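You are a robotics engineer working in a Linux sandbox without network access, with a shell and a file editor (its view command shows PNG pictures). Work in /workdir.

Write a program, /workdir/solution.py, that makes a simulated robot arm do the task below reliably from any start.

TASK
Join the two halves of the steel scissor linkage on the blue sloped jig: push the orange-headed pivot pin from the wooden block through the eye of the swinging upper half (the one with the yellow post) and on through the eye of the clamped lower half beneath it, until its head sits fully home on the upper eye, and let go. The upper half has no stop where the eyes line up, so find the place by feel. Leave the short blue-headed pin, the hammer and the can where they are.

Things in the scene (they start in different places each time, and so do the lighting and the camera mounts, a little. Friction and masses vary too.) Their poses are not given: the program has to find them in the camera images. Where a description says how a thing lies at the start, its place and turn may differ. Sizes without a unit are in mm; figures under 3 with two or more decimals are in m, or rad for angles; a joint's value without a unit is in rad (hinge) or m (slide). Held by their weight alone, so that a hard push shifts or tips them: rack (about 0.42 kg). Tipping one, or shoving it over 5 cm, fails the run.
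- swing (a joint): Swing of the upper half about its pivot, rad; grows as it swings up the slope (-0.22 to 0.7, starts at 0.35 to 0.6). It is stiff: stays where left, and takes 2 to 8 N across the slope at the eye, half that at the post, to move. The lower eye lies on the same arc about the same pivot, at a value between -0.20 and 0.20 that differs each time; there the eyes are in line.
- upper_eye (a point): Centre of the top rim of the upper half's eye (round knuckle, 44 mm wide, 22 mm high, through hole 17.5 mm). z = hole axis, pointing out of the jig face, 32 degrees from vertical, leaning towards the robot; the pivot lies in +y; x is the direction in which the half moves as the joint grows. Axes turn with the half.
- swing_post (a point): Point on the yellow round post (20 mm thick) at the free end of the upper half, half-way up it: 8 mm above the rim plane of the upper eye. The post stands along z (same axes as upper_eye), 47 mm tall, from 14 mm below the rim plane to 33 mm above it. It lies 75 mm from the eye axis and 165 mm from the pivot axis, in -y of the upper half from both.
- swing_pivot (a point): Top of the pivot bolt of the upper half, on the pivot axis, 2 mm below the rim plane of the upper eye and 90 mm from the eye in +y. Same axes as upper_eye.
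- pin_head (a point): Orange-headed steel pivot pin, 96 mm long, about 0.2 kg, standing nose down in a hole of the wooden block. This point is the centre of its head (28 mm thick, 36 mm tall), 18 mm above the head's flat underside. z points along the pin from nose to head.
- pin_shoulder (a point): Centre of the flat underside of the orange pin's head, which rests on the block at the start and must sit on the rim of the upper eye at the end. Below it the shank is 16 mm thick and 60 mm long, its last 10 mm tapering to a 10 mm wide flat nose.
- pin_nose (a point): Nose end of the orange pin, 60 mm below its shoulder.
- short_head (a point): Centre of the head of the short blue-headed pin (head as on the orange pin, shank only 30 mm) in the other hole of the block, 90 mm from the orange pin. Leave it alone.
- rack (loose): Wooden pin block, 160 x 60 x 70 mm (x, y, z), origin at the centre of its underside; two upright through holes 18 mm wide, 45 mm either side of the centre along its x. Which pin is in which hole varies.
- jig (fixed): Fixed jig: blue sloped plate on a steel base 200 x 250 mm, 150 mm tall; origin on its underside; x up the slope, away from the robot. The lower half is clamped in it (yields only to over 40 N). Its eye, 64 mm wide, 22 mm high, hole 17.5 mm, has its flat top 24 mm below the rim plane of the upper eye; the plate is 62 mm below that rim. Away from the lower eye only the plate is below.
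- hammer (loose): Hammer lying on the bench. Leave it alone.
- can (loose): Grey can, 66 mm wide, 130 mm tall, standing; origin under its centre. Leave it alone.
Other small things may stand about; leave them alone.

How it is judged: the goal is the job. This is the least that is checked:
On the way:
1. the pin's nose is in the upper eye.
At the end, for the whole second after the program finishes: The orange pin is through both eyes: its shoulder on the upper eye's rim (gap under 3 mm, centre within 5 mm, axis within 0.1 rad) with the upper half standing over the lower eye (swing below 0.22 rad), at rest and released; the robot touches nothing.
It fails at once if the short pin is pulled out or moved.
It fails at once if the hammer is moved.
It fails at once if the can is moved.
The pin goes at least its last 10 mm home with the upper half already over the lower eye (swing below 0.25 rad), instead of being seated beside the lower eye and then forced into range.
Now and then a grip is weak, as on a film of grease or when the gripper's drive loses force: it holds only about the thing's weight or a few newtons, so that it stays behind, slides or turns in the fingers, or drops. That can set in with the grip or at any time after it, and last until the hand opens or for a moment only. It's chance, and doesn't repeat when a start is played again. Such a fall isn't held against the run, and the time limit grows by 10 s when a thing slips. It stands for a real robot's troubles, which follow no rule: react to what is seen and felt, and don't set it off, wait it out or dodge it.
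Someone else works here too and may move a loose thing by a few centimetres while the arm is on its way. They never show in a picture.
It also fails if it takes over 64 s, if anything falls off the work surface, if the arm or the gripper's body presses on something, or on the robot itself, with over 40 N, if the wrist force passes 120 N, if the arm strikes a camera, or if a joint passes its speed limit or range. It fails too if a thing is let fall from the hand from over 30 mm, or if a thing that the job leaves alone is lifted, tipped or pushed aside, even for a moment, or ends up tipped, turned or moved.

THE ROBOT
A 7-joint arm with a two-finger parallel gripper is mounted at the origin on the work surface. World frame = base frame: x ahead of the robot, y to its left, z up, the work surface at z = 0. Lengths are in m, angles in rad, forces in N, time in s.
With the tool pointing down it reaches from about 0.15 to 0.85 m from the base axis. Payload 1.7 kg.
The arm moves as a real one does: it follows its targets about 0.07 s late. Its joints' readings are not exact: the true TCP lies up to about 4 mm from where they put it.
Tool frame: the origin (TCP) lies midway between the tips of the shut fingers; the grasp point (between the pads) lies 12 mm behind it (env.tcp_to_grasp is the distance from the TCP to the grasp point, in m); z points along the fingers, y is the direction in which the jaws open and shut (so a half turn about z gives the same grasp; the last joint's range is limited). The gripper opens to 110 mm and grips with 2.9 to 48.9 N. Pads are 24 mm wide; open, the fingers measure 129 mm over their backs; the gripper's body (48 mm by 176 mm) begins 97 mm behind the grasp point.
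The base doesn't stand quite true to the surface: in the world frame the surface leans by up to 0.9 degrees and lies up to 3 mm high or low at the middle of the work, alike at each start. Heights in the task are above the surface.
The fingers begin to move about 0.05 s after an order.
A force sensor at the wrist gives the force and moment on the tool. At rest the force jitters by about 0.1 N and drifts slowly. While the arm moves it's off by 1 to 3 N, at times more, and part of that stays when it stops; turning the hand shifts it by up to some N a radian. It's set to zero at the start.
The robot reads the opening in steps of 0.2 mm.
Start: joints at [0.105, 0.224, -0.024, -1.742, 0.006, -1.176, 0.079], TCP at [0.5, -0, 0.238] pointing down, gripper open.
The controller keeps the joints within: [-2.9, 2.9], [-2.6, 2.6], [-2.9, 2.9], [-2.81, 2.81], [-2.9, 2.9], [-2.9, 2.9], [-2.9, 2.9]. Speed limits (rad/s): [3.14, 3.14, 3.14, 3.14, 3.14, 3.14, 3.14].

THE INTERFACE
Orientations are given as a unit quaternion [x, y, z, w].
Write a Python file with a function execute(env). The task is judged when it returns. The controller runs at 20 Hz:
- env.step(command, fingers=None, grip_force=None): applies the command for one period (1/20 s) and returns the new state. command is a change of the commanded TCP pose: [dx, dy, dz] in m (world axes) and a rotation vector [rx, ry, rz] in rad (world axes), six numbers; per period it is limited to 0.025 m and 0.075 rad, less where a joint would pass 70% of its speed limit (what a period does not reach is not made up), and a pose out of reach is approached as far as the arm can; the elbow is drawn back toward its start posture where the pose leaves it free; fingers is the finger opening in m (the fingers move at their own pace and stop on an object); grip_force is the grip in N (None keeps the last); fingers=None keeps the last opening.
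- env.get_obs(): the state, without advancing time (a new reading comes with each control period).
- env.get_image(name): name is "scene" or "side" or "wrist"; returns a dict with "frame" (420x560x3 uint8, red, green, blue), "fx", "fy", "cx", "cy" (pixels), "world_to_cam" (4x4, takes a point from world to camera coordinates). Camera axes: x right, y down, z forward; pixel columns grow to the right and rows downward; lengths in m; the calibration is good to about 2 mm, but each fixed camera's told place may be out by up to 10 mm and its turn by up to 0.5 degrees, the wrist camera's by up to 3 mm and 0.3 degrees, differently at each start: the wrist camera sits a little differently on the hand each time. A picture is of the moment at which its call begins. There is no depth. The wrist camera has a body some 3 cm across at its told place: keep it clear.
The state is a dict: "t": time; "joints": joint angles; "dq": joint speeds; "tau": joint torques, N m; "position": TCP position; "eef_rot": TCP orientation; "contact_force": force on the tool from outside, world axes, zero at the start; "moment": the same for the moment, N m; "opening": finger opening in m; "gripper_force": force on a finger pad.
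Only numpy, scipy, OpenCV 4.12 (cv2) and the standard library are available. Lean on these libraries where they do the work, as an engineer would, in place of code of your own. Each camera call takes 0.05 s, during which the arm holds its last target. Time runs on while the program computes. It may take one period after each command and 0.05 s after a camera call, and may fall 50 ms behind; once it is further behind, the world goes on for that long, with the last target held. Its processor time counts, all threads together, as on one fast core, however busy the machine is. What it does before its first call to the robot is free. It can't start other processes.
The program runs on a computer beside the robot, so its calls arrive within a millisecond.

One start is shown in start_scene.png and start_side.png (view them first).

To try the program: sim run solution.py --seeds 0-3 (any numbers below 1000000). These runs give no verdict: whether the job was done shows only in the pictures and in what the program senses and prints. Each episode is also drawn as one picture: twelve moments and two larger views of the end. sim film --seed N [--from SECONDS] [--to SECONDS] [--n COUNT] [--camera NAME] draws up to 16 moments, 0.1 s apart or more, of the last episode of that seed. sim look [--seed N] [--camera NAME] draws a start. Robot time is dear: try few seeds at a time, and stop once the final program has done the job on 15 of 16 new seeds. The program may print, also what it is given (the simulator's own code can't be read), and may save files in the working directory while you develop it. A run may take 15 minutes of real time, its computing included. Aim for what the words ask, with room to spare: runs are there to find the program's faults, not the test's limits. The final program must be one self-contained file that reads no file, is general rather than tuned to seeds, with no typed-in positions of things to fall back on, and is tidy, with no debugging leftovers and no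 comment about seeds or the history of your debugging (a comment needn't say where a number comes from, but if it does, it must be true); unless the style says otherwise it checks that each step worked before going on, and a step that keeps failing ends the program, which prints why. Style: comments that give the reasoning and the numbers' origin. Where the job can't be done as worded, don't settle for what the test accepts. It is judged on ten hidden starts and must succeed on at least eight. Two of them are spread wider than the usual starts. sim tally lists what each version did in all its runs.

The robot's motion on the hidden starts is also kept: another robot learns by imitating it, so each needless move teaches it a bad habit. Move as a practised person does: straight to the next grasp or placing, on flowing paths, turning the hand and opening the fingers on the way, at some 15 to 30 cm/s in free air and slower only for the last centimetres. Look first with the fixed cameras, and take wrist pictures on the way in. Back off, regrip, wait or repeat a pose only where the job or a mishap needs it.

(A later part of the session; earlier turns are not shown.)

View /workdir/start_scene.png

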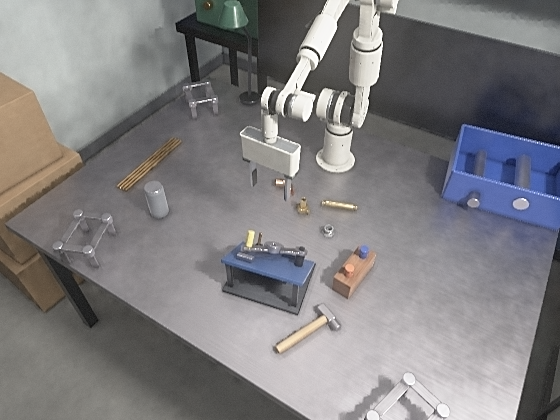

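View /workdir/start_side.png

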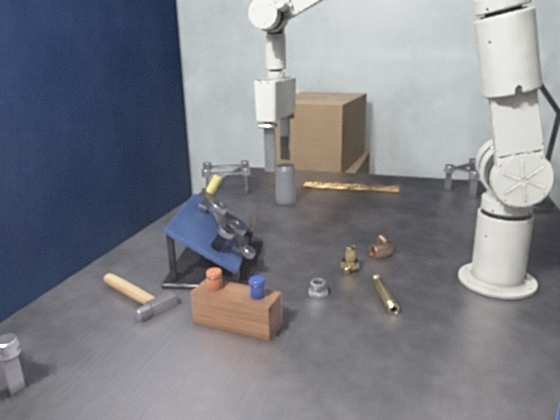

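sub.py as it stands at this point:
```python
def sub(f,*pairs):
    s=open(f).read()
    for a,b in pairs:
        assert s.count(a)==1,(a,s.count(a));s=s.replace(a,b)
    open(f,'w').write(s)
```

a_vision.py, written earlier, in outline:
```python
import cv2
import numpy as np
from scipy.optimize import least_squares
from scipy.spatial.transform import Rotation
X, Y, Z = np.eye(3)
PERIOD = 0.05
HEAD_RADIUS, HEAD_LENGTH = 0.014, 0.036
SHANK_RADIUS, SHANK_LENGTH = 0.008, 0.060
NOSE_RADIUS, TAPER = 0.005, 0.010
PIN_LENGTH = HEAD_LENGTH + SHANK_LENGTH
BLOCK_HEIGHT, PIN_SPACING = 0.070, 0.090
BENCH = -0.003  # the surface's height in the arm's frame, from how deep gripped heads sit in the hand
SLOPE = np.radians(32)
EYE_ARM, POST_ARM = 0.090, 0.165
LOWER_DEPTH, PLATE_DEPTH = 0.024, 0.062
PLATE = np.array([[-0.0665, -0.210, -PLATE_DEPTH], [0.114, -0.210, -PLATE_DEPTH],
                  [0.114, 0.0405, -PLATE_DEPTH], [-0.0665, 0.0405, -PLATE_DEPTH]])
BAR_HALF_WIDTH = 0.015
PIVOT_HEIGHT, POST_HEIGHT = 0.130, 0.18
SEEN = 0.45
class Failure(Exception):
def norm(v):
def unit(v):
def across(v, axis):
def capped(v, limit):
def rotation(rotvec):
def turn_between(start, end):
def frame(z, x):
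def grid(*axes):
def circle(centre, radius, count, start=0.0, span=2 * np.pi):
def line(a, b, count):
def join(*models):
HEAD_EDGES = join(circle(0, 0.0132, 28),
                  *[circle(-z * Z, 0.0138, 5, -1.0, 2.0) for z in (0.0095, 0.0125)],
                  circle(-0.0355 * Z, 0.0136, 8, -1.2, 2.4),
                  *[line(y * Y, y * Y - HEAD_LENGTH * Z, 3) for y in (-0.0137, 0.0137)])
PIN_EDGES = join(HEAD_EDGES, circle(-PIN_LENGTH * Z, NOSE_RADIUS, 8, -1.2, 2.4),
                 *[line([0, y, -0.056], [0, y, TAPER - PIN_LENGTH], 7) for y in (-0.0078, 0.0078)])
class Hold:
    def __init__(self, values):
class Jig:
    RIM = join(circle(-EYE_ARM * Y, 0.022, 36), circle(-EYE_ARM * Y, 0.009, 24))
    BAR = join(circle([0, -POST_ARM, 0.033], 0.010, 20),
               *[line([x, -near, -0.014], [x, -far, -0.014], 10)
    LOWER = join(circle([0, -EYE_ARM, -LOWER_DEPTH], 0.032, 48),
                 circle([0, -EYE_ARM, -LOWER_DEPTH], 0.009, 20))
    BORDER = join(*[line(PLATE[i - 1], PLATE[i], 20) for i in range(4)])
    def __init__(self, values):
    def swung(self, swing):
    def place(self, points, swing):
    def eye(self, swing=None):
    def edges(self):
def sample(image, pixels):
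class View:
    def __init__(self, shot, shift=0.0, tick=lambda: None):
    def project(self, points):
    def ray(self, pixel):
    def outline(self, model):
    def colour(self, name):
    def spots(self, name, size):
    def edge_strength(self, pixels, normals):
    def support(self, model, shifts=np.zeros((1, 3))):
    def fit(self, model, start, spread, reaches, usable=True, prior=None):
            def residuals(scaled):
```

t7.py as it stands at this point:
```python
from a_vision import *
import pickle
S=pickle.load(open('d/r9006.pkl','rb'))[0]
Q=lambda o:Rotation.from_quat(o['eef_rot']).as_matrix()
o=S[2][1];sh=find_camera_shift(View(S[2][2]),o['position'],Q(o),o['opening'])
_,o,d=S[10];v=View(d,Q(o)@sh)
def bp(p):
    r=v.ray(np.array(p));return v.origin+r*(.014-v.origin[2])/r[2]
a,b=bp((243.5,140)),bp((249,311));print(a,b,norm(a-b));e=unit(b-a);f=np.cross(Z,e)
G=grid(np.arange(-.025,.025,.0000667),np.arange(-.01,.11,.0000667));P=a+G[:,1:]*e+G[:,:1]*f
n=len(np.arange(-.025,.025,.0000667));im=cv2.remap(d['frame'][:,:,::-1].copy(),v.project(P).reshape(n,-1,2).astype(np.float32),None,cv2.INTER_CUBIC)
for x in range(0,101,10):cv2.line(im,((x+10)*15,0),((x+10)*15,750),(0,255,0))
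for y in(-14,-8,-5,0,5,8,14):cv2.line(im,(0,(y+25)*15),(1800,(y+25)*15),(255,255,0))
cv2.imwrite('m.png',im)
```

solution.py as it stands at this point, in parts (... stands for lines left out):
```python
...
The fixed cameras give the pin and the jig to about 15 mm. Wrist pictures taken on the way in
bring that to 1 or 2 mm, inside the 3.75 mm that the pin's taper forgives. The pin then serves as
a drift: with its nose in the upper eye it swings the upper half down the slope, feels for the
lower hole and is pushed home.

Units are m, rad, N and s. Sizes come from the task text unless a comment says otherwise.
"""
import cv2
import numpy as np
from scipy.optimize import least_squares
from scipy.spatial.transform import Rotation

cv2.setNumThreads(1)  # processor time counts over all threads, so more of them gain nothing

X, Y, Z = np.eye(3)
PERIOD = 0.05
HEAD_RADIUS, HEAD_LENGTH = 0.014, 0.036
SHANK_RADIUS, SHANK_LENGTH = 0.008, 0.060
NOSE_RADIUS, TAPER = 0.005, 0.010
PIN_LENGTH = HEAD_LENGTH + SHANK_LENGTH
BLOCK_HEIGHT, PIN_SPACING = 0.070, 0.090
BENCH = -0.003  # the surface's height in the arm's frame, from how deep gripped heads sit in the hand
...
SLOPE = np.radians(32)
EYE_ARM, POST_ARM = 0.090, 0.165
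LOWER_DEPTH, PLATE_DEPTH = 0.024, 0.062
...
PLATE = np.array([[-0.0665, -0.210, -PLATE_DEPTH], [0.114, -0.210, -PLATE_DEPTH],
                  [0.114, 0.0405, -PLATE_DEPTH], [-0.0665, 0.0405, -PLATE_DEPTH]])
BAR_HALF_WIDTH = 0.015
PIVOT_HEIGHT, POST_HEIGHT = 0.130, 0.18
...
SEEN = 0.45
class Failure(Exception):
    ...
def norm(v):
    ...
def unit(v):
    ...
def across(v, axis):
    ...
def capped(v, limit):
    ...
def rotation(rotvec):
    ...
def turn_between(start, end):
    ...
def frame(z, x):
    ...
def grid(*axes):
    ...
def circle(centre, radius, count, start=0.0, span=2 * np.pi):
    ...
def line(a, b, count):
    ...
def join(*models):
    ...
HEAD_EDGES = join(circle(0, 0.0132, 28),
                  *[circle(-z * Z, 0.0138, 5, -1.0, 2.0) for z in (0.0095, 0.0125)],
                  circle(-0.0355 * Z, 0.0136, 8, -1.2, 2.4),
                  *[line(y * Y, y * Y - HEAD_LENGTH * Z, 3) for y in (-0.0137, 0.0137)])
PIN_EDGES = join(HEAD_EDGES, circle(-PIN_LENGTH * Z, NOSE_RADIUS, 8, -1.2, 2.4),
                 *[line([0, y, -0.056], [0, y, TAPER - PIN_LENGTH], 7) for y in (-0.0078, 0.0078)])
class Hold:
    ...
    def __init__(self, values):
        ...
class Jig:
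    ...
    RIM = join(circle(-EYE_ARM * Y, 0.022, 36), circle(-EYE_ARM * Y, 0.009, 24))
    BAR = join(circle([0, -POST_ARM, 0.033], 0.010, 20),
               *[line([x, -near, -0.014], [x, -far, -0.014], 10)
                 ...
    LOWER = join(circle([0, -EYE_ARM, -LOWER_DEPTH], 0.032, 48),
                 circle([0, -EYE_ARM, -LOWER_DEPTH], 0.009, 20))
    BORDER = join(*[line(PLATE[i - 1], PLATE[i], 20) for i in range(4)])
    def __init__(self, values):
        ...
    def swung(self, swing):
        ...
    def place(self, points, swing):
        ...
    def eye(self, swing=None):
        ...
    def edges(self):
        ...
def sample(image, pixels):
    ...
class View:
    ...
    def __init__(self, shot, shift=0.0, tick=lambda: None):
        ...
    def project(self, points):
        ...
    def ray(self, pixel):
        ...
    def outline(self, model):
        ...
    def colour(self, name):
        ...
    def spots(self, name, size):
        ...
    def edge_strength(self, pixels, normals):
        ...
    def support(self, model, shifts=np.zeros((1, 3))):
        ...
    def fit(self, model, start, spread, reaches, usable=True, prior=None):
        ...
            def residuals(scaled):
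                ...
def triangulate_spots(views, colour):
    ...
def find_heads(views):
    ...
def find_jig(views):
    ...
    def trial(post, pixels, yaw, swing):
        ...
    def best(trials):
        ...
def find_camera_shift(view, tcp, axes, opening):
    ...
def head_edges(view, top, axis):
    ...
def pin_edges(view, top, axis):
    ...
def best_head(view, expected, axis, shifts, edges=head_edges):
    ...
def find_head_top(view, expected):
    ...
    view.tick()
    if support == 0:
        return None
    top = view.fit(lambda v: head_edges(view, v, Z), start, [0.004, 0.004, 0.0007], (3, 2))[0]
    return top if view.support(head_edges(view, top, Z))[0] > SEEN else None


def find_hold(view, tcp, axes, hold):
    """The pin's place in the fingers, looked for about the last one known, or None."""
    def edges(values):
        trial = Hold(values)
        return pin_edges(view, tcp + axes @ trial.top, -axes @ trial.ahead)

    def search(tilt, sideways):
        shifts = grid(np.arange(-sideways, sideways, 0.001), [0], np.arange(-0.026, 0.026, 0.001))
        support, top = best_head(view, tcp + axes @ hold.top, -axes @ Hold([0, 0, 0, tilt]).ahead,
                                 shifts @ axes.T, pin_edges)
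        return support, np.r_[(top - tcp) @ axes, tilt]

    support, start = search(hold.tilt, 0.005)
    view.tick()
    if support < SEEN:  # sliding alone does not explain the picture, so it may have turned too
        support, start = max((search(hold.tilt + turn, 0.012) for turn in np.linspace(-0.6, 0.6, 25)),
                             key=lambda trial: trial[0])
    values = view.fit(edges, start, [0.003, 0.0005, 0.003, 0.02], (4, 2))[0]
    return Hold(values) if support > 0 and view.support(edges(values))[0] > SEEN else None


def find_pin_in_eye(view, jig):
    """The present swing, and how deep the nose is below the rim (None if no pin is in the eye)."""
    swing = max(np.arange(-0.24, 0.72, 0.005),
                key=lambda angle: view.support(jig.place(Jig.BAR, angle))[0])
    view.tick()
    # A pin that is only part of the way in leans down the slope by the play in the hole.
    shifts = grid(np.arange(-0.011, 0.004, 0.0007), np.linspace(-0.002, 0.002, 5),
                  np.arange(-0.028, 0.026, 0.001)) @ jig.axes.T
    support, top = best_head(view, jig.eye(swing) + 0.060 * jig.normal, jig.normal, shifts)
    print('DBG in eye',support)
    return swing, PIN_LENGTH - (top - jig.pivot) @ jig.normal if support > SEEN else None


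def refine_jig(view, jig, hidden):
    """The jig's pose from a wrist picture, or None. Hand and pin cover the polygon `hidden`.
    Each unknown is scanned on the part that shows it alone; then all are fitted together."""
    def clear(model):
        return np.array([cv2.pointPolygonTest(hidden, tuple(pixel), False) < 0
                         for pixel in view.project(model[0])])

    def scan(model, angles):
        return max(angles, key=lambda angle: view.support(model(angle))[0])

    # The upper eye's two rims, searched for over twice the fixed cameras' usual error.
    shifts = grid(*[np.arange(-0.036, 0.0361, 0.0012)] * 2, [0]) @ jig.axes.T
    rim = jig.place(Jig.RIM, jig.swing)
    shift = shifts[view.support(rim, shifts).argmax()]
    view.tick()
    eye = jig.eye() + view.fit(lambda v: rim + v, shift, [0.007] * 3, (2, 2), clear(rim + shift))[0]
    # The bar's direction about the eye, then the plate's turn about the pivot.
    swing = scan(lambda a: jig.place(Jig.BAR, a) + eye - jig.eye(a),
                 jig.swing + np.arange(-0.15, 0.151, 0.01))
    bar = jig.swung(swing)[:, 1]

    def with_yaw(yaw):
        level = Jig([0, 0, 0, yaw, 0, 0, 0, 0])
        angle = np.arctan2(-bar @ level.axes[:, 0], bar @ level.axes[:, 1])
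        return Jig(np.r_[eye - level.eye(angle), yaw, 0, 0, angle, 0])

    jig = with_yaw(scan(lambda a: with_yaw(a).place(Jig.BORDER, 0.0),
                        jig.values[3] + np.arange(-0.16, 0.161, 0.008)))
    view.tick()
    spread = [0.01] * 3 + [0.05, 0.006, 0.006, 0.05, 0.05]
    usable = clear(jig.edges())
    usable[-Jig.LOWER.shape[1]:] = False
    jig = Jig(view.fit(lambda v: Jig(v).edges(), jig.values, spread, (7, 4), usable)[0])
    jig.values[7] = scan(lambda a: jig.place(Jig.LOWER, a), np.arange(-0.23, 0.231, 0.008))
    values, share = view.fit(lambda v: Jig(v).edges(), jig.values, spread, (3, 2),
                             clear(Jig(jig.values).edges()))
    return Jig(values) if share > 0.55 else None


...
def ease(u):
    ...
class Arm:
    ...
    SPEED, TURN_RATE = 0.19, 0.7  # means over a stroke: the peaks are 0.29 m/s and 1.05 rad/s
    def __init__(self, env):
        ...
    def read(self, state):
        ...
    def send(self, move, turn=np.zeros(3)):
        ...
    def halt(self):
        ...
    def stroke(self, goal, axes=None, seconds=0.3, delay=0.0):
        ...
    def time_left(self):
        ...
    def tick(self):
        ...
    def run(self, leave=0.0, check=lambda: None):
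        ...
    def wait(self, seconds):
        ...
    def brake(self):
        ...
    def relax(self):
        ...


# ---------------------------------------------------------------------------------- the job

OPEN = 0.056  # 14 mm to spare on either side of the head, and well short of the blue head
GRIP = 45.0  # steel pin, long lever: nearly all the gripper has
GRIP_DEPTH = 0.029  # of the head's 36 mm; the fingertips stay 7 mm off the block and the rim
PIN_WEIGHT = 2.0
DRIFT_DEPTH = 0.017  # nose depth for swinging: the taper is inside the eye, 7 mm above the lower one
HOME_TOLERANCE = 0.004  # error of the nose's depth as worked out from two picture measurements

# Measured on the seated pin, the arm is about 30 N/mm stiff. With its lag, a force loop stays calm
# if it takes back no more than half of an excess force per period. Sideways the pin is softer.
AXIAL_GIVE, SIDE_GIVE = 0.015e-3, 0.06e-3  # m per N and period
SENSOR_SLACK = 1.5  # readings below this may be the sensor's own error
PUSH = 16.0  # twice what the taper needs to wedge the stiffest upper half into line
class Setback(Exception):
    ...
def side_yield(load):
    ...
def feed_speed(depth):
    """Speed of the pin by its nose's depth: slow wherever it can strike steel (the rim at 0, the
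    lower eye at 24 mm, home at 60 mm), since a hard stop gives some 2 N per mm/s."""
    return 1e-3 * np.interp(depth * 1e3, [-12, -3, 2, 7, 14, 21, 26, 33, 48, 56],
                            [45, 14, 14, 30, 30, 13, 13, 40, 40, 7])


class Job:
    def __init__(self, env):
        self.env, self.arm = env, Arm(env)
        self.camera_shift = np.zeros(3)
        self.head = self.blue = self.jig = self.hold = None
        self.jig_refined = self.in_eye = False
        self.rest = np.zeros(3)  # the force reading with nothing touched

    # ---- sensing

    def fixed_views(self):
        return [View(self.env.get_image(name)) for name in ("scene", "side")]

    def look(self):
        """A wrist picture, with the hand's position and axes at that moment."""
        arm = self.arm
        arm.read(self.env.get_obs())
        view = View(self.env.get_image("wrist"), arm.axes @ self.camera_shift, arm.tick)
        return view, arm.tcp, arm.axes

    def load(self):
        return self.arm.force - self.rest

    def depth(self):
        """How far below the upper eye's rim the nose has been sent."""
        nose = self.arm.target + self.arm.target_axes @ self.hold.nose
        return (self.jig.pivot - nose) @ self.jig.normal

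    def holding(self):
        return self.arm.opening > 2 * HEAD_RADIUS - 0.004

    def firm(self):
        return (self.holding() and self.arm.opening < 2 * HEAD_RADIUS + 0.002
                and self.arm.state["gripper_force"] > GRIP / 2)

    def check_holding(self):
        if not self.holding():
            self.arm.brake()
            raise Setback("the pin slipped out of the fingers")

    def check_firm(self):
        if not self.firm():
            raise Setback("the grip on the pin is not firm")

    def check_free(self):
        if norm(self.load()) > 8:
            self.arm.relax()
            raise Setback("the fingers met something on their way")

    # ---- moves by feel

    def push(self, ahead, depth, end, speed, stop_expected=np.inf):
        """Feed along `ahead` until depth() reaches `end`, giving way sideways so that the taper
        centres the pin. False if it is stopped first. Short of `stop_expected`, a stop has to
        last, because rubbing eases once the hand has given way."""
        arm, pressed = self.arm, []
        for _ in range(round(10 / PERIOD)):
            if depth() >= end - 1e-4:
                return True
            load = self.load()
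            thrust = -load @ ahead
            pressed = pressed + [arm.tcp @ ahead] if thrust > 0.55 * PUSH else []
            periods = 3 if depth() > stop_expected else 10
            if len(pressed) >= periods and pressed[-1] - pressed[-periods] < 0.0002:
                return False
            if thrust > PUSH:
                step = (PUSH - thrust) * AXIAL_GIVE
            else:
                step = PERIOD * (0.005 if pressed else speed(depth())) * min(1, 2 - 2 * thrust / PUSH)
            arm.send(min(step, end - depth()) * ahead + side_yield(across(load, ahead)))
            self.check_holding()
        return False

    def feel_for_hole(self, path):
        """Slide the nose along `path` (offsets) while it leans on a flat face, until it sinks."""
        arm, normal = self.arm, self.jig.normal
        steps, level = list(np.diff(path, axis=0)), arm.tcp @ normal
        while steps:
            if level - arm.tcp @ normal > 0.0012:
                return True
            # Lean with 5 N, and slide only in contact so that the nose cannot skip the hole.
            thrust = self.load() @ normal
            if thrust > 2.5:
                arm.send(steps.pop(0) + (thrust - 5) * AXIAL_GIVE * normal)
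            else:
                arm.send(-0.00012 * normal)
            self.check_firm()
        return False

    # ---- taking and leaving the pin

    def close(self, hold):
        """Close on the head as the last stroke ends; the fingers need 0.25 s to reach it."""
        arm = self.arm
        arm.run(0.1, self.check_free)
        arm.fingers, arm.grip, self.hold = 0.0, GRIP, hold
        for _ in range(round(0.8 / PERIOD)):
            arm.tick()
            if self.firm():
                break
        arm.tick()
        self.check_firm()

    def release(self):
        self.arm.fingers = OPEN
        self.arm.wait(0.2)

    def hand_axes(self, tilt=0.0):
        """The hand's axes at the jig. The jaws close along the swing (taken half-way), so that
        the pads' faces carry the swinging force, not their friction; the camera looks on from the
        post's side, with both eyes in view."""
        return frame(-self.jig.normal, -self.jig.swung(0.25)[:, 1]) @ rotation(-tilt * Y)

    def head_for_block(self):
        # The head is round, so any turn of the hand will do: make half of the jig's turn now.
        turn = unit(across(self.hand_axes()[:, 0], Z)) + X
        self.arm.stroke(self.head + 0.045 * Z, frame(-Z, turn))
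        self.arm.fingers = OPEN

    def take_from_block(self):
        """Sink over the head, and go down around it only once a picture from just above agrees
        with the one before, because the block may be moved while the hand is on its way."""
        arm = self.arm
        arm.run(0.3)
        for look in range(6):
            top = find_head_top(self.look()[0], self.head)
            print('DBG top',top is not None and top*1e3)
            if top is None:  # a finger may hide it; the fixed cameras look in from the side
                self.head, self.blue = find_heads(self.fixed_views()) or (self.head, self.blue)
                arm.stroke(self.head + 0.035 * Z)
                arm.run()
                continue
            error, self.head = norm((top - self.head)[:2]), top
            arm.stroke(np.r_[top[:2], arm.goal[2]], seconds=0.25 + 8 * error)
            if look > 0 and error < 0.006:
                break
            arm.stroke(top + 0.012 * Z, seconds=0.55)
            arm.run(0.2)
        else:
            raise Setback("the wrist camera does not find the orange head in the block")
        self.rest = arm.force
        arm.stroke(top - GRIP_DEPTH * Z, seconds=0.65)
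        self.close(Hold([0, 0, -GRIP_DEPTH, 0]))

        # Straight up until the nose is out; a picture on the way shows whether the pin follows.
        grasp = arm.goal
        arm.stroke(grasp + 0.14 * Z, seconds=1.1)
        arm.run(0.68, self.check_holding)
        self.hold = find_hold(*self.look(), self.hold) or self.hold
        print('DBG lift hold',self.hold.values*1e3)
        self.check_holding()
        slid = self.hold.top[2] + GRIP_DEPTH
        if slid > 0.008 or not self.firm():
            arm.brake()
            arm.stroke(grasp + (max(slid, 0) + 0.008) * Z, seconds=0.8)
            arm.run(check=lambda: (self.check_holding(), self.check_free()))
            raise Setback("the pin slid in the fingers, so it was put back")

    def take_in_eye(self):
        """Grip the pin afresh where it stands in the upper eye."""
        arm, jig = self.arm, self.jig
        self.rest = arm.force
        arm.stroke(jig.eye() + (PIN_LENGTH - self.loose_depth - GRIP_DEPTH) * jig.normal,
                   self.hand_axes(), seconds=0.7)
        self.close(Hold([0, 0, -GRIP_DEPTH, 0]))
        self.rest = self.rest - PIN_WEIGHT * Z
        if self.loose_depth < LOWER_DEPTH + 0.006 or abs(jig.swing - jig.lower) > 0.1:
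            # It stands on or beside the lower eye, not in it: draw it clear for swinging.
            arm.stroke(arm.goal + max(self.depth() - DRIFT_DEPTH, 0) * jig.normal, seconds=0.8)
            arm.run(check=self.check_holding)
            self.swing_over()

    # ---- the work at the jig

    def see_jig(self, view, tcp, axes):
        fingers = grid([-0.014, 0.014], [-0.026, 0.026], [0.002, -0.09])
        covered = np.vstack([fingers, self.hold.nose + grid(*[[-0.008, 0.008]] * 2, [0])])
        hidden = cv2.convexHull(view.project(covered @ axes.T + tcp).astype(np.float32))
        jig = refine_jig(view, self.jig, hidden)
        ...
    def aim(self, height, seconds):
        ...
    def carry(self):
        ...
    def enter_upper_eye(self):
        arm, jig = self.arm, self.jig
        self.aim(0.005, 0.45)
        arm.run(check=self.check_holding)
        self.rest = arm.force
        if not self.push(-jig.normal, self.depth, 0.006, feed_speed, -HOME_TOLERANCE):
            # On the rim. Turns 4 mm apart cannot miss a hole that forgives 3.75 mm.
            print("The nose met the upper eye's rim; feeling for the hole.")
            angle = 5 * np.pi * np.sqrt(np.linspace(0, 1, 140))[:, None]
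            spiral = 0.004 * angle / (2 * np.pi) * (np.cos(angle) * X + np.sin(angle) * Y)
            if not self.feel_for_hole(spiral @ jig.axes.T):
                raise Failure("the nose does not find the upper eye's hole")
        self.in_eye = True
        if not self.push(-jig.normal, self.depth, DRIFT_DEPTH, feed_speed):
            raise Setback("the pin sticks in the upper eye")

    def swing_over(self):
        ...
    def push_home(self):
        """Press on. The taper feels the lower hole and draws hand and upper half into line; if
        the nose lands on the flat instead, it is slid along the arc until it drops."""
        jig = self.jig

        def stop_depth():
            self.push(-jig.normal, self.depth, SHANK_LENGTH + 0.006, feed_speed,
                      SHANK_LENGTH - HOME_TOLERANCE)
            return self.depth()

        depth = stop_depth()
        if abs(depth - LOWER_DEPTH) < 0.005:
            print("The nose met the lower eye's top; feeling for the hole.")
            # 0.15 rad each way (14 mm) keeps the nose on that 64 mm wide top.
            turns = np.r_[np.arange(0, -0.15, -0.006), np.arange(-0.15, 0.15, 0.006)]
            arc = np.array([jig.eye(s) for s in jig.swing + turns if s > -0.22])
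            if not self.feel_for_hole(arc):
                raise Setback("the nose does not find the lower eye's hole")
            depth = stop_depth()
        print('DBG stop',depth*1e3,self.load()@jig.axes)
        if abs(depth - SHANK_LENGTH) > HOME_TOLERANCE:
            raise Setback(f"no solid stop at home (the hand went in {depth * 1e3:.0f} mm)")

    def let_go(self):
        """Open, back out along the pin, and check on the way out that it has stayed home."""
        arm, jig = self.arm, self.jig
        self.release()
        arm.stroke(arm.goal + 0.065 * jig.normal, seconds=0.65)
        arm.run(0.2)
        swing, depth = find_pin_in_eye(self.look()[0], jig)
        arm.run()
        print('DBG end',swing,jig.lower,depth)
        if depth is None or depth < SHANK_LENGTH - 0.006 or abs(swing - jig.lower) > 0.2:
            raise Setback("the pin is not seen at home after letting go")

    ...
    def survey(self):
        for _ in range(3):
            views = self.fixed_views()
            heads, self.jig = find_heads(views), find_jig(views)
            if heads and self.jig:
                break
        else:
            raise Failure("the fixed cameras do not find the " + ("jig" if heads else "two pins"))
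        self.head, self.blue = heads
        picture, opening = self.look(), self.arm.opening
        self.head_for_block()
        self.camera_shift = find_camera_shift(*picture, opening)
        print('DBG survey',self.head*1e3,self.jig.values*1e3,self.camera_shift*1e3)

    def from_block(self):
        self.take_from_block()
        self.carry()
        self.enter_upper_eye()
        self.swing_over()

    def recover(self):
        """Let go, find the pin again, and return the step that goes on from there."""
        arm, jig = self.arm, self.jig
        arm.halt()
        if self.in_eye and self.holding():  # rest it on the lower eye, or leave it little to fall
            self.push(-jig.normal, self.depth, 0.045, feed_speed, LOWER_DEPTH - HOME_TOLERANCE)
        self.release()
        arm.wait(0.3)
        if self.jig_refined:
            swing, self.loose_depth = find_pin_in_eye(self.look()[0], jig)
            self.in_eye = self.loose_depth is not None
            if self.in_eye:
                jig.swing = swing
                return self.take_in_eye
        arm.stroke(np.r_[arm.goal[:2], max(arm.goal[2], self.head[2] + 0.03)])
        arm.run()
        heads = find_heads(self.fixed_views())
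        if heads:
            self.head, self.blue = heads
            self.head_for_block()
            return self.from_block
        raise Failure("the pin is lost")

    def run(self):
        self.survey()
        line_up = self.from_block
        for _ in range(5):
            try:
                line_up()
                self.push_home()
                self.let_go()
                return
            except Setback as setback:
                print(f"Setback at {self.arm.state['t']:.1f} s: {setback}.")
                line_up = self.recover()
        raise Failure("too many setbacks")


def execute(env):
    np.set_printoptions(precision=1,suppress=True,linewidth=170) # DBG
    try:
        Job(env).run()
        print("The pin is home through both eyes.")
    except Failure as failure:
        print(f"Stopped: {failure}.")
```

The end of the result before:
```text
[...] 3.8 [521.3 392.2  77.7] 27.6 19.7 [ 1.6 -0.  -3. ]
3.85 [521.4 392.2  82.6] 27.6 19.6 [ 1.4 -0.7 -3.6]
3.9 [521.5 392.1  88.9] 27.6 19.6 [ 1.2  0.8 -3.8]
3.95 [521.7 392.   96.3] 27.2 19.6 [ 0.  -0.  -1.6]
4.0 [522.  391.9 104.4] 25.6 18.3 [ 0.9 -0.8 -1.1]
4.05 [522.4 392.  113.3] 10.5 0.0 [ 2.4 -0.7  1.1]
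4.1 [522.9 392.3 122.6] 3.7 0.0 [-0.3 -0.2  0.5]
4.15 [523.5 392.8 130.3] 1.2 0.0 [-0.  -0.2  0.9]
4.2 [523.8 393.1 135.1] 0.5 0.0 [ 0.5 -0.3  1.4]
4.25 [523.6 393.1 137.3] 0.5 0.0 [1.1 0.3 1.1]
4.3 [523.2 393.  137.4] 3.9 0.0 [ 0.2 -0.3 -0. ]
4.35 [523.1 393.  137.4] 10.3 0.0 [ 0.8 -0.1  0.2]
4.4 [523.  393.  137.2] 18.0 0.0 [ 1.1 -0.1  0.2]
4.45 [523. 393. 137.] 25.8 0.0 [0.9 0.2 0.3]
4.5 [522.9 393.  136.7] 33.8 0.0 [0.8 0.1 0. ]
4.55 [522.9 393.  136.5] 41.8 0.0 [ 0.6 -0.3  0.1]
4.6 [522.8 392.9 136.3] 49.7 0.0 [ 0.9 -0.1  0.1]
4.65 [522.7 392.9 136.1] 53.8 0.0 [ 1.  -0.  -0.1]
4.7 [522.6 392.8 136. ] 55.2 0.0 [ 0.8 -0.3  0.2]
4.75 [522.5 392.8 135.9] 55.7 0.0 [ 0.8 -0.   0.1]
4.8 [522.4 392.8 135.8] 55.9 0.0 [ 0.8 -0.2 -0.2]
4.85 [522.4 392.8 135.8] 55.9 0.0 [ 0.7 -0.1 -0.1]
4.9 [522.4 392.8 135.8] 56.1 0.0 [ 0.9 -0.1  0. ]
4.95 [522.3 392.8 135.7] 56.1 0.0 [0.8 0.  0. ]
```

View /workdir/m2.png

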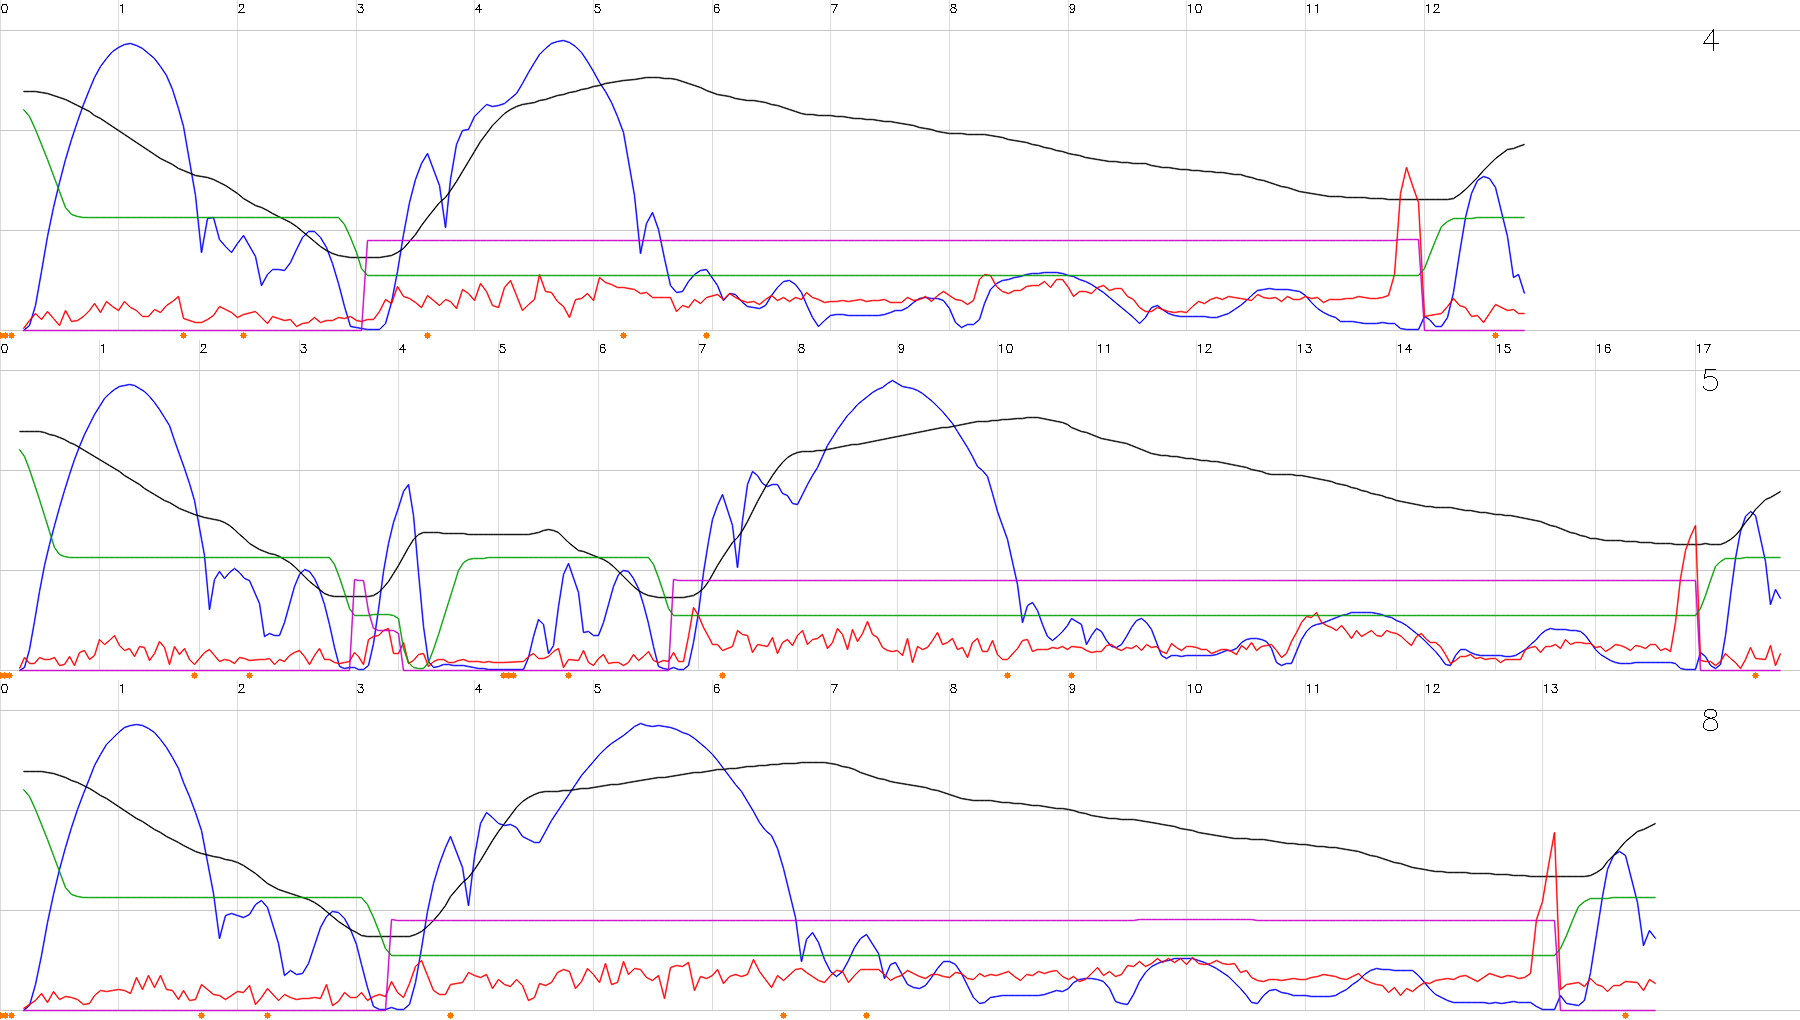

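```bash
cd /workdir; python3 - <<'E'
from sub import sub
sub('a_vision.py',
('def find_hold(view, tcp, axes, hold):','def find_hold(view, tcp, axes, hold, visible=pin_edges):'),
('return pin_edges(view, tcp + axes @ trial.top','return visible(view, tcp + axes @ trial.top'),
('shifts @ axes.T, pin_edges)','shifts @ axes.T, visible)'),
('np.linspace(-0.002, 0.002, 5)','[-0.001, 0, 0.001]'),
('def refine_jig','''def find_new_orange(views, earlier):
    """Places where the fixed cameras show orange that they did not show earlier, likeliest first."""
    for view, before in zip(views, earlier):
        old = cv2.dilate(before.colour("orange"), np.ones((3, 3), np.uint8))
        view.cache["new"] = np.maximum(view.colour("orange") - old, 0)
    places = [point for _, point, _ in triangulate_spots(views, "new") if -0.03 < point[2] < 0.2][:1]
    for view in views:  # hidden from one camera, it is taken to lie on the bench
        for pixel, _ in view.spots("new", 11)[:1]:
            ray = view.ray(pixel)
            point = view.origin + ray * (BENCH + HEAD_RADIUS - view.origin[2]) / ray[2]
            if all(norm(point - place) > 0.06 for place in places):
                places.append(point)
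    return [place for place in places if 0.2 < norm(place[:2]) < 0.82]


def find_lying_pin(view, near, up):
    """Head centre and nose direction of the pin lying at right angles to `up`, with its head
    about level with `near` and within 12 cm of it. None if it is not there."""
    plane = frame(up, X)
    shifts = grid(*[np.linspace(-0.005, 0.005, 9)] * 2, [0]) @ plane.T

    def heading(angle):
        return plane @ [np.cos(angle), np.sin(angle), 0]

    def edges(values):
        ahead = heading(values[3])
        return pin_edges(view, values[:3] - HEAD_LENGTH / 2 * ahead, -ahead)

    trials = []
    size = 2 * HEAD_RADIUS * view.focal[0] / norm(near - view.origin)
    for pixel, contrast in view.spots("orange", size)[:3]:
        ray = view.ray(pixel)
        centre = view.origin + ray * ((near - view.origin) @ up) / (ray @ up)
        if contrast > 0.04 and norm(centre - near) < 0.12:
            for angle in np.arange(0, 2 * np.pi, 0.05):
                support = view.support(edges(np.r_[centre, angle]), shifts)
                trials.append((support.max(), np.r_[centre + shifts[support.argmax()], angle]))
    if not trials:
        return None
    start = max(trials, key=lambda trial: trial[0])[1]
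    values = view.fit(edges, start, [0.005] * 3 + [0.05], (4, 2, 2))[0]
    print('DBG lying',values*1e3,view.support(edges(values)))
    # Seen from the side, half of the top rim is hidden, so less support has to do.
    return (values[:3], heading(values[3])) if view.support(edges(values))[0] > 0.8 * SEEN else None


def refine_jig'''))
sub('c_job.py',
('''        return (self.holding() and self.arm.opening < 2 * HEAD_RADIUS + 0.002
                and self.arm.state["gripper_force"] > GRIP / 2)''','''        return (self.holding() and self.arm.opening < 2 * HEAD_RADIUS + 0.002
                and self.arm.state["gripper_force"] > 0.8 * GRIP)'''),
('''        arm.run(0.68, self.check_holding)
        self.hold = find_hold(*self.look(), self.hold) or self.hold
''','''        while arm.time_left() > 0.68 and self.firm():
            arm.tick()
        if self.firm():
            self.hold = find_hold(*self.look(), self.hold) or self.hold
'''),
('''        slid = self.hold.top[2] + GRIP_DEPTH
        if slid > 0.008 or not self.firm():
            arm.brake()
            arm.stroke(grasp + (max(slid, 0) + 0.008) * Z, seconds=0.8)
            arm.run(check=lambda: (self.check_holding(), self.check_free()))
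            raise Setback("the pin slid in the fingers, so it was put back")
''','''        if self.hold.top[2] + GRIP_DEPTH > 0.007 or not self.firm():
            arm.brake()
            self.push(-Z, lambda: grasp[2] - arm.target[2], 0.0, lambda _: 0.025, -np.inf)
            raise Setback("the grip gave way, so the pin was put back")
'''),
('''        self.rest = self.rest - PIN_WEIGHT * Z
        if self.loose''','''        self.rest = self.rest - PIN_WEIGHT * Z
        self.watch_head(0.0)
        if self.loose'''),
('''    # ---- moves by feel
''','''    def watch_head(self, tolerance):
        """With the shank in the eye, see whether the head has slid along the fingers."""
        seen = find_hold(*self.look(), self.hold, head_edges) or self.hold
        slid = (seen.top - self.hold.top) @ self.hold.ahead
        print('DBG slid',slid*1e3,seen is self.hold)
        if abs(slid) > tolerance:
            self.hold = Hold(np.r_[self.hold.top + slid * self.hold.ahead, self.hold.tilt])

    # ---- moves by feel
'''),
('''            self.check_firm()
            if norm(self.load()) > 20:  # swinging takes 8 N at most; the clamp yields at 40 N
                arm.relax()
                raise Setback("the upper half will not swing")''','''            self.check_holding()
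            # Swinging takes 8 N at most, and the clamp yields at 40 N. A weak grip is pried open.
            if norm(self.load()) > 20 or arm.opening > 2 * HEAD_RADIUS + 0.002:
                arm.relax()
                raise Setback("the upper half does not follow the hand")'''),
('''        depth = stop_depth()
        if abs(depth - LOWER''','''        self.watch_head(HOME_TOLERANCE)
        depth = stop_depth()
        if abs(depth - LOWER'''),
("13, 13, 40, 40, 7]","13, 13, 35, 35, 7]"),
('''        if depth is None or depth < SHANK_LENGTH - 0.006''','''        # The picture gives depth to about 5 mm only; the felt stop is the finer check.
        if depth is None or depth < SHANK_LENGTH - 0.009'''),
('''    # ---- the work at the jig
''','''    # ---- a dropped pin

    def has_room(self, tcp, axes):
        """Whether gripper body, camera and wrist keep clear of the block and the jig."""
        hand = np.vstack([grid([-0.024, 0.024], np.linspace(-0.088, 0.088, 7), [-0.109, -0.17]),
                          grid([-0.012, 0.012], [-0.034, 0.034], [-0.05, -0.08]),
                          grid([0.067, 0.097], [0.0, 0.03], [-0.165, -0.195]),
                          grid([-0.05, 0.05], [-0.05, 0.05], [-0.22, -0.3])]) @ axes.T + tcp
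        block = (hand - (self.head + self.blue) / 2) @ frame(Z, self.head - self.blue)
        face = (hand - self.jig.pivot) @ self.jig.axes
        plan = (hand - self.jig.pivot) @ frame(Z, self.jig.axes[:, 0])
        post = self.jig.place(np.array([0, -POST_ARM, 0.02]), self.jig.swing)
        return not np.any(
            (np.all(np.abs(block[:, :2]) < [0.095, 0.045], axis=1) & (block[:, 2] < -0.02))
            | (np.linalg.norm(hand - self.blue, axis=1) < 0.045)
            | (np.all(np.abs(plan[:, :2] - [0.05, -0.085]) < [0.115, 0.14], axis=1) & (face[:, 2] < 0))
            | (np.linalg.norm(hand - post, axis=1) < 0.03))

    def find_dropped_pin(self):
        """Look with the wrist camera wherever the fixed ones show new orange. Returns the head's
        centre, the nose's direction and the normal of what the pin lies on."""
        arm = self.arm
        for place in find_new_orange(self.fixed_views(), self.first_views):
            on_jig = place[2] > 0.05 and norm(place - self.jig.eye(0.2)) < 0.15
            up = self.jig.normal if on_jig else Z
            if place[2] < 0.05:
                place[2] = BENCH + HEAD_RADIUS
            arm.stroke(np.r_[arm.goal[:2], CLEAR_HEIGHT])
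            arm.run(0.3)
            arm.stroke(place + (CLEAR_HEIGHT - place[2]) / up[2] * up - 0.03 * unit(across(place, Z)),
                       frame(-up, across(place, Z)))
            arm.run()
            pin = None
            for _ in range(6):  # it may still be rolling
                before, pin = pin, find_lying_pin(self.look()[0], place, up)
                if pin is None:
                    break
                if before and norm(pin[0] - before[0]) < 0.003:
                    return *pin, up
        raise Setback("the dropped pin is not to be seen lying still")

    def grip_lying(self, centre, ahead, up, lean, side):
        """Grip the lying pin's head, the hand leaning back from the nose by `lean`. `side` is
        +1 with the camera over the nose, -1 with the hand turned half round."""
        arm = self.arm
        tcp, axes = lying_grasp(centre, ahead, up, lean, side)
        arm.stroke(arm.goal, axes)
        arm.fingers = 0.046
        arm.run(0.5)
        arm.stroke(tcp + 0.045 * up)
        arm.run()
        pin = find_lying_pin(self.look()[0], centre, up)
        if pin and norm(pin[0] - centre) > 0.03:
            raise Setback("the dropped pin has rolled away")
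        tcp, axes = lying_grasp(*(pin or (centre, ahead)), up, lean, side)
        self.rest = arm.force
        arm.stroke(tcp + 0.04 * up, axes)
        arm.run()
        # Down until a fingertip touches, so that the pads reach below the head's middle.
        while (arm.target - tcp) @ up > -0.010 and self.load() @ up < 4:
            arm.send(-PERIOD * np.interp((arm.target - tcp) @ up, [0, 0.03], [0.010, 0.025]) * up)
        arm.stroke(arm.goal + 0.0015 * up, seconds=0.15)
        if (arm.target - tcp) @ up > 0.006:
            raise Setback("the fingers cannot get down around the dropped pin")
        top = (tcp - arm.goal) @ axes - LYING_GRIP * np.array([side * np.cos(lean), 0, np.sin(lean)])
        self.close(Hold(np.r_[top, side * (np.pi / 2 - lean)]))

    def take_dropped(self):
        """Pick the pin up with the hand leaning 45 degrees towards its head; held so, it can go
        straight into the eye. Where there is no room to lean, it is first turned end for end."""
        arm = self.arm
        if not self.jig_refined:  # the leaning hand's camera will see the jig only at a slant
            arm.stroke(np.r_[arm.goal[:2], CLEAR_HEIGHT])
            arm.stroke(self.jig.eye() + 0.11 * self.jig.normal, self.hand_axes(), delay=0.2)
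            arm.run()
            self.see_jig(*self.look())
        for turned in (False, True):
            centre, ahead, up = self.find_dropped_pin()
            side = 1 if abs(wrist_turn(centre, ahead)) < WRIST_RANGE else -1
            leans = [lean for lean in np.radians([45, 35])
                     if self.has_room(*lying_grasp(centre, ahead, up, lean, side))]
            print('DBG leans',leans,side,wrist_turn(centre, ahead))
            if leans:
                break
            side = 1 if abs(wrist_turn(centre, ahead)) < np.pi / 2 else -1
            if turned or not self.has_room(*lying_grasp(centre, ahead, up, 0.0, side)):
                raise Failure("there is no room for the hand at the dropped pin")
            self.grip_lying(centre, ahead, up, 0.0, side)
            self.turn_end_for_end(centre + (PIN_LENGTH - HEAD_LENGTH) / 2 * ahead, up)
        self.grip_lying(centre, ahead, up, leans[0], side)
        arm.stroke(arm.goal + (CLEAR_HEIGHT - arm.goal[2]) / up[2] * up)
        arm.run(0.4, self.check_holding)
        # Unwind the last joint, or the short way round to the jig could run into its limit.
        unwind = max(wrist_turn(arm.goal, arm.goal_axes[:, 0]) - 0.5, 0)
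        arm.stroke(arm.goal, rotation(-unwind * Z) @ arm.goal_axes)
        arm.run(0.4, self.check_holding)

    def turn_end_for_end(self, middle, up):
        """Lift the gripped pin, turn it about its middle, and lay it on the same free patch."""
        arm = self.arm
        now = wrist_turn(arm.goal, arm.goal_axes[:, 0])
        turn = rotation(-np.copysign(min(3.1, WRIST_RANGE + abs(now)), now) * up)
        place = middle + turn @ (arm.goal - middle)
        for goal, axes in ((arm.goal + 0.13 * up, None), (place + 0.13 * up, turn @ arm.goal_axes),
                           (place + 0.004 * up, None)):
            arm.run(0.2, self.check_holding)
            arm.stroke(goal, axes, seconds=0.9)
        arm.run()
        self.release()

    # ---- the work at the jig
'''),
('''class Job:
''','''def wrist_turn(place, direction):
    """Angle from the arm's own direction at `place` to `direction`: about the last joint's turn."""
    return np.arctan2(np.cross(place, direction)[2], place[:2] @ direction[:2])


def lying_grasp(centre, ahead, up, lean, side):
    """TCP and axes for gripping the head of a lying pin."""
    axes = frame(np.sin(lean) * ahead - np.cos(lean) * up, side * ahead)
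    return centre + (LYING_GRIP - HEAD_LENGTH / 2) * ahead, axes


class Job:
'''),
("PIN_WEIGHT = 2.0\n","""LYING_GRIP = 0.022  # the same for a leaning hand, whose fingers' corners reach 9 mm further
PIN_WEIGHT = 2.0
CLEAR_HEIGHT = 0.245  # above the post, the tallest thing on the bench at about 0.215
WRIST_RANGE = 2.3  # of the last joint's 2.9, leaving some for a leaning hand
"""),
('''        self.head = self.blue = self.jig = self.hold = None
''','''        self.first_views = self.head = self.blue = self.jig = self.hold = self.loose_depth = None
'''),
("        self.head, self.blue = heads\n        picture","        self.first_views, (self.head, self.blue) = views, heads\n        picture"))
s=open('c_job.py').read()
a=s.index('    def from_block');b=s.index('def execute')
s=s[:a]+'''    def recover(self):
        """Let go, find out where the pin is, and return the step that takes it from there."""
        arm, jig = self.arm, self.jig
        arm.halt()
        if self.in_eye and self.holding():  # rest it on the lower eye, or leave it little to fall
            with suppress(Setback):
                self.push(-jig.normal, self.depth, 0.045, feed_speed, LOWER_DEPTH - HOME_TOLERANCE)
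        self.release()
        if self.in_eye and abs(self.hold.tilt) > 0.1:  # clear the head, and stand the hand upright
            arm.stroke(arm.goal + 0.06 * jig.normal)
            arm.stroke(jig.eye() + 0.095 * jig.normal, self.hand_axes(), delay=0.25)
            arm.run()
        arm.wait(0.15)
        if self.jig_refined:
            swing, self.loose_depth = find_pin_in_eye(self.look()[0], jig)
            self.in_eye = self.loose_depth is not None
            if self.in_eye:
                jig.swing = swing
                return self.take_in_eye
        # Between open fingers the wrist camera sees the head; from afar the fixed ones do.
        if find_head_top(self.look()[0], self.head) is not None and \\
                norm((arm.goal - self.head)[:2]) < 0.005 and arm.goal_axes[2, 2] < -0.9999:
            return self.take_from_block
        arm.stroke(np.r_[arm.goal[:2], max(arm.goal[2], self.head[2] + 0.045)])
        arm.run()
        heads = find_heads(self.fixed_views())
        if not heads:
            return self.take_dropped
        self.head, self.blue = heads
        self.head_for_block()
        return self.take_from_block

    def run(self):
        self.survey()
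        take_pin = self.take_from_block
        for _ in range(5):
            try:
                take_pin()
                if not self.in_eye:
                    self.carry()
                    self.enter_upper_eye()
                if self.depth() < LOWER_DEPTH:
                    self.swing_over()
                self.push_home()
                self.let_go()
                return
            except Setback as setback:
                print(f"Setback at {self.arm.state['t']:.1f} s: {setback}.")
                take_pin = self.recover()
        raise Failure("five tries have each met a setback")


'''+s[b:]
open('c_job.py','w').write(s)
sub('c_job.py',
('''            arm.run(check=self.check_holding)
            self.swing_over()
''','''            arm.run(check=self.check_holding)
'''),
('''        if find_head_top(self.look()[0], self.head) is not None and \\
                norm((arm.goal - self.head)[:2]) < 0.005 and arm.goal_axes[2, 2] < -0.9999:
''','''        top = find_head_top(self.look()[0], self.head)
        if top is not None and norm((arm.goal - top)[:2]) < 0.004:
'''),
("# Between open fingers the wrist camera sees the head; from afar the fixed ones do.","# If it stands in the block right under the hand, there is no need to back off."),
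('''            if look > 0 and error < 0.006:
''','''            if arm.goal[2] < top[2] + 0.02 and error < 0.006:
'''),
("        for look in range(6):\n            top","        for _ in range(6):\n            top"))
sub('a_vision.py',("import cv2\n","from contextlib import suppress\n\nimport cv2\n"))
E
cat > inj.py <<'E'

# ---- test harness only: fault injection
def _inject(env,job,spec):
    kind,phase,delay,*arg=spec
    if kind in('lower','rim'):
        f=getattr(job,phase)
        def g():
            setattr(job,phase,f)
            if kind=='lower': job.jig.lower+=arg[0]
            else: job.jig.pivot+=job.jig.axes@np.array(arg)
            return f()
        setattr(job,phase,g);return
    st={'t':None};f=getattr(job,phase);step=env.step
    def g():
        if st['t'] is None: st['t']=job.arm.state['t']+delay
        return f()
    setattr(job,phase,g)
    def s(c,fingers=None,grip_force=None):
        t=job.arm.state['t']
        if st['t'] is not None and st['t']<=t<st['t']+arg[0]:
            if kind=='drop': fingers=.033
            elif fingers>.03: st['t']=-99
            else: grip_force=2.9
        return step(c,fingers=fingers,grip_force=grip_force)
    env.step=s
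_init=Job.__init__
def _i(self,env): _init(self,env);_inject(env,self,SPEC)
Job.__init__=_i
E
cat > gi.sh <<'E'
cd /workdir; cat a_vision.py b_arm.py c_job.py > solution.py; (cat solution.py; echo "SPEC=$2"; cat inj.py rec.py) > fault.py
echo "=== $2"; sim run fault.py --seeds $1 | tee last.txt | grep -v -e 'DBG survey' -e printed: -e ' rec ' -e '^1 run'
awk '/^seed [0-9]+:/{s=$2+0} /^ *rec /{system("mv d/r_"$2".pkl d/r"(s+1000)".pkl")}' last.txt
E
python3 - <<'E'
from a_vision import *
import pickle,time
S=pickle.load(open('d/r9006.pkl','rb'))[0]
p=find_new_orange([View(S[k][2]) for k in(8,9)],[View(S[k][2]) for k in(0,1)]);print(p)
for k in(7,10):
    t=time.process_time();print(find_lying_pin(View(S[k][2]),np.r_[p[0][:2],.011],Z),time.process_time()-t)
print(find_lying_pin(View(S[3][2]),np.array([.4,.37,.011]),Z))
E
sh gi.sh 4 "('drop','swing_over',.2,.3)"; sh gi.sh 9 "('lower','swing_over',0,.08)"; sh gi.sh 10 "('rim','enter_upper_eye',0,.004,.005,0)"; sh gi.sh 8 "('drop','carry',.9,.3)"
```

```text
[array([0.5863755 , 0.22121921, 0.01224018]), array([ 0.28272226, -0.05876   ,  0.011     ])]
DBG lying [ 563.34436877  220.80511449   10.34844015 3147.13243068] [0.40280546]
(array([0.56334437, 0.22080511, 0.01034844]), array([-0.99998466, -0.00553975,  0.        ])) 0.14012270000000004
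DBG lying [ 569.91430796  220.84622474    8.9694571  3145.51125527] [0.44546735]
(array([0.56991431, 0.22084622, 0.00896946]), array([-0.99999232, -0.00391859,  0.        ])) 0.14430321599999996
DBG lying [ 394.29284487  444.04540692   11.64207745 3433.61580394] [0.4617524]
(array([0.39429284, 0.44404541, 0.01164208]), array([-0.95766339, -0.28789031,  0.        ]))
=== ('drop','swing_over',.2,.3)
seed 4: ran (18.0 s)
  peaks (forces smoothed over 0.04 s; joint_speed as a share of its limit): {'wrist_N': 14.53, 'joint_speed': 0.36}
    DBG top [585.6 294.1 102.8]
    DBG top [585.7 294.4 102.5]
    DBG lift hold [ -1.3  -0.1 -27.3 -13.5]
    DBG hold [ -0.6   0.1 -29.4 -10.7] [-1.6  0.1 66.6] False
    DBG jig (array([ 602.7,   23.6,  129.8, -257.8,    1.5,   -0.5,  515.5, -148.8]), array([619.1, -61.8, 153.2]))
    DBG hold [ -1.   -0.1 -28.8  -3.5] [-1.3 -0.1 67.2] False
    DBG jig (array([ 602.9,   23.8,  130.5, -257.3,    3.1,    4.4,  512.7, -150.6]), array([619.3, -61.6, 153.6]))
    Setback at 8.3 s: the upper half does not follow the hand.
    DBG in eye 0.6836948016143574
    DBG slid 0.8157812295186591 False
    DBG slid 0.28995701379360905 False
    DBG stop 63.856007041534966 [-1.6  0.6 16.2]
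    DBG in eye 0.6898742939277536
    DBG end -0.1349999999999999 -0.15063428995779282 0.059
    The pin is home through both eyes.
seed 4 drawn, picture: /workdir/pics/film_28_4.png
=== ('lower','swing_over',0,.08)
seed 9: ran (19.6 s)
  peaks (forces smoothed over 0.04 s; joint_speed as a share of its limit): {'wrist_N': 18.84, 'joint_speed': 0.39}
    DBG top [524.8 292.9 102.9]
    DBG top [524.8 292.  102.9]
    DBG lift hold [  0.   0. -29.   0.]
    Setback at 3.8 s: the grip gave way, so the pin was put back.
    DBG top [525.  292.9 102.7]
    DBG lift hold [  0.   0. -29.   0.]
    Setback at 6.1 s: the grip gave way, so the pin was put back.
    DBG top [525.3 293.1 103.1]
    DBG lift hold [ -0.2  -0.1 -29.1   6.6]
    DBG hold [ -0.1  -0.  -28.6 -18.6] [-1.9 -0.  67.4] False
    DBG jig (array([ 503.8,   47.3,  131.1, -264. ,   -4.7,    0. ,  400.9,   32.3]), array([511. , -40.4, 150.1]))
    DBG hold [ -0.6  -0.3 -28.1  -5.3] [-1.2 -0.3 67.9] False
    DBG jig (array([ 504.1,   48.3,  131.7, -257. ,    1.9,    8.2,  396.3,   29.5]), array([511.7, -39.5, 149.9]))
    DBG slid -1.8361047875963084 False
    The nose met the lower eye's top; feeling for the hole.
    DBG stop 59.95382737515094 [-3.6  0.2 16.6]
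    DBG in eye 0.6759265083927226
    DBG end 0.050000000000000266 0.10954604859001703 0.05700000000000004
    The pin is home through both eyes.
seed 9 drawn, picture: /workdir/pics/film_29_9.png
=== ('rim','enter_upper_eye',0,.004,.005,0)
seed 10: ran (16.5 s)
  peaks (forces smoothed over 0.04 s; joint_speed as a share of its limit): {'wrist_N': 19.07, 'joint_speed': 0.39}
    DBG top [581.9 226.6 102.8]
    DBG top [581.5 226.5 103.1]
    DBG lift hold [ -1.3  -0.2 -27.  -12.1]
    DBG hold [ -1.   -0.3 -28.4  -4.5] [-1.4 -0.3 67.6] False
    DBG jig (array([ 511.8, -109.9,  130.3, -216.2,    3.1,    2.1,  423.4,  175.4]), array([ 524.8, -196.8,  149.6]))
    DBG hold [ -0.8  -0.2 -28.5  -9.9] [-1.8 -0.2 67.5] False
    DBG jig (array([ 512.5, -109.5,  131.4, -218.8,    4.3,   10.1,  416.3,  168.5]), array([ 524.9, -196.6,  150.2]))
    The nose met the upper eye's rim; feeling for the hole.
    Stopped: the nose does not find the upper eye's hole.
seed 10 drawn, picture: /workdir/pics/film_30_10.png
=== ('drop','carry',.9,.3)
seed 8: ran (27.26 s, 0.11 s of it while the program computed)
  peaks (forces smoothed over 0.04 s; joint_speed as a share of its limit): {'wrist_N': 3.7, 'joint_speed': 0.35}
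    DBG top [488.  341.4 102.9]
    DBG top [487.7 340.4 103.1]
    DBG lift hold [ -1.1  -0.1 -28.2  -9.5]
    Setback at 5.5 s: the pin slipped out of the fingers.
    DBG top False
    DBG top False
    DBG top False
    DBG top False
    DBG top False
    DBG top False
    Setback at 11.2 s: the wrist camera does not find the orange head in the block.
    DBG top False
    DBG top False
    DBG top False
    DBG top False
    DBG top False
    DBG top False
    Setback at 15.8 s: the wrist camera does not find the orange head in the block.
    DBG top False
    DBG top False
    DBG top False
    DBG top False
    DBG top False
    DBG top False
    Setback at 20.4 s: the wrist camera does not find the orange head in the block.
    DBG top False
    DBG top False
    DBG top False
    DBG top False
    DBG top False
    DBG top False
    Setback at 24.9 s: the wrist camera does not find the orange head in the block.
    Stopped: five tries have each met a setback.
seed 8 drawn, picture: /workdir/pics/film_31_8.png
```

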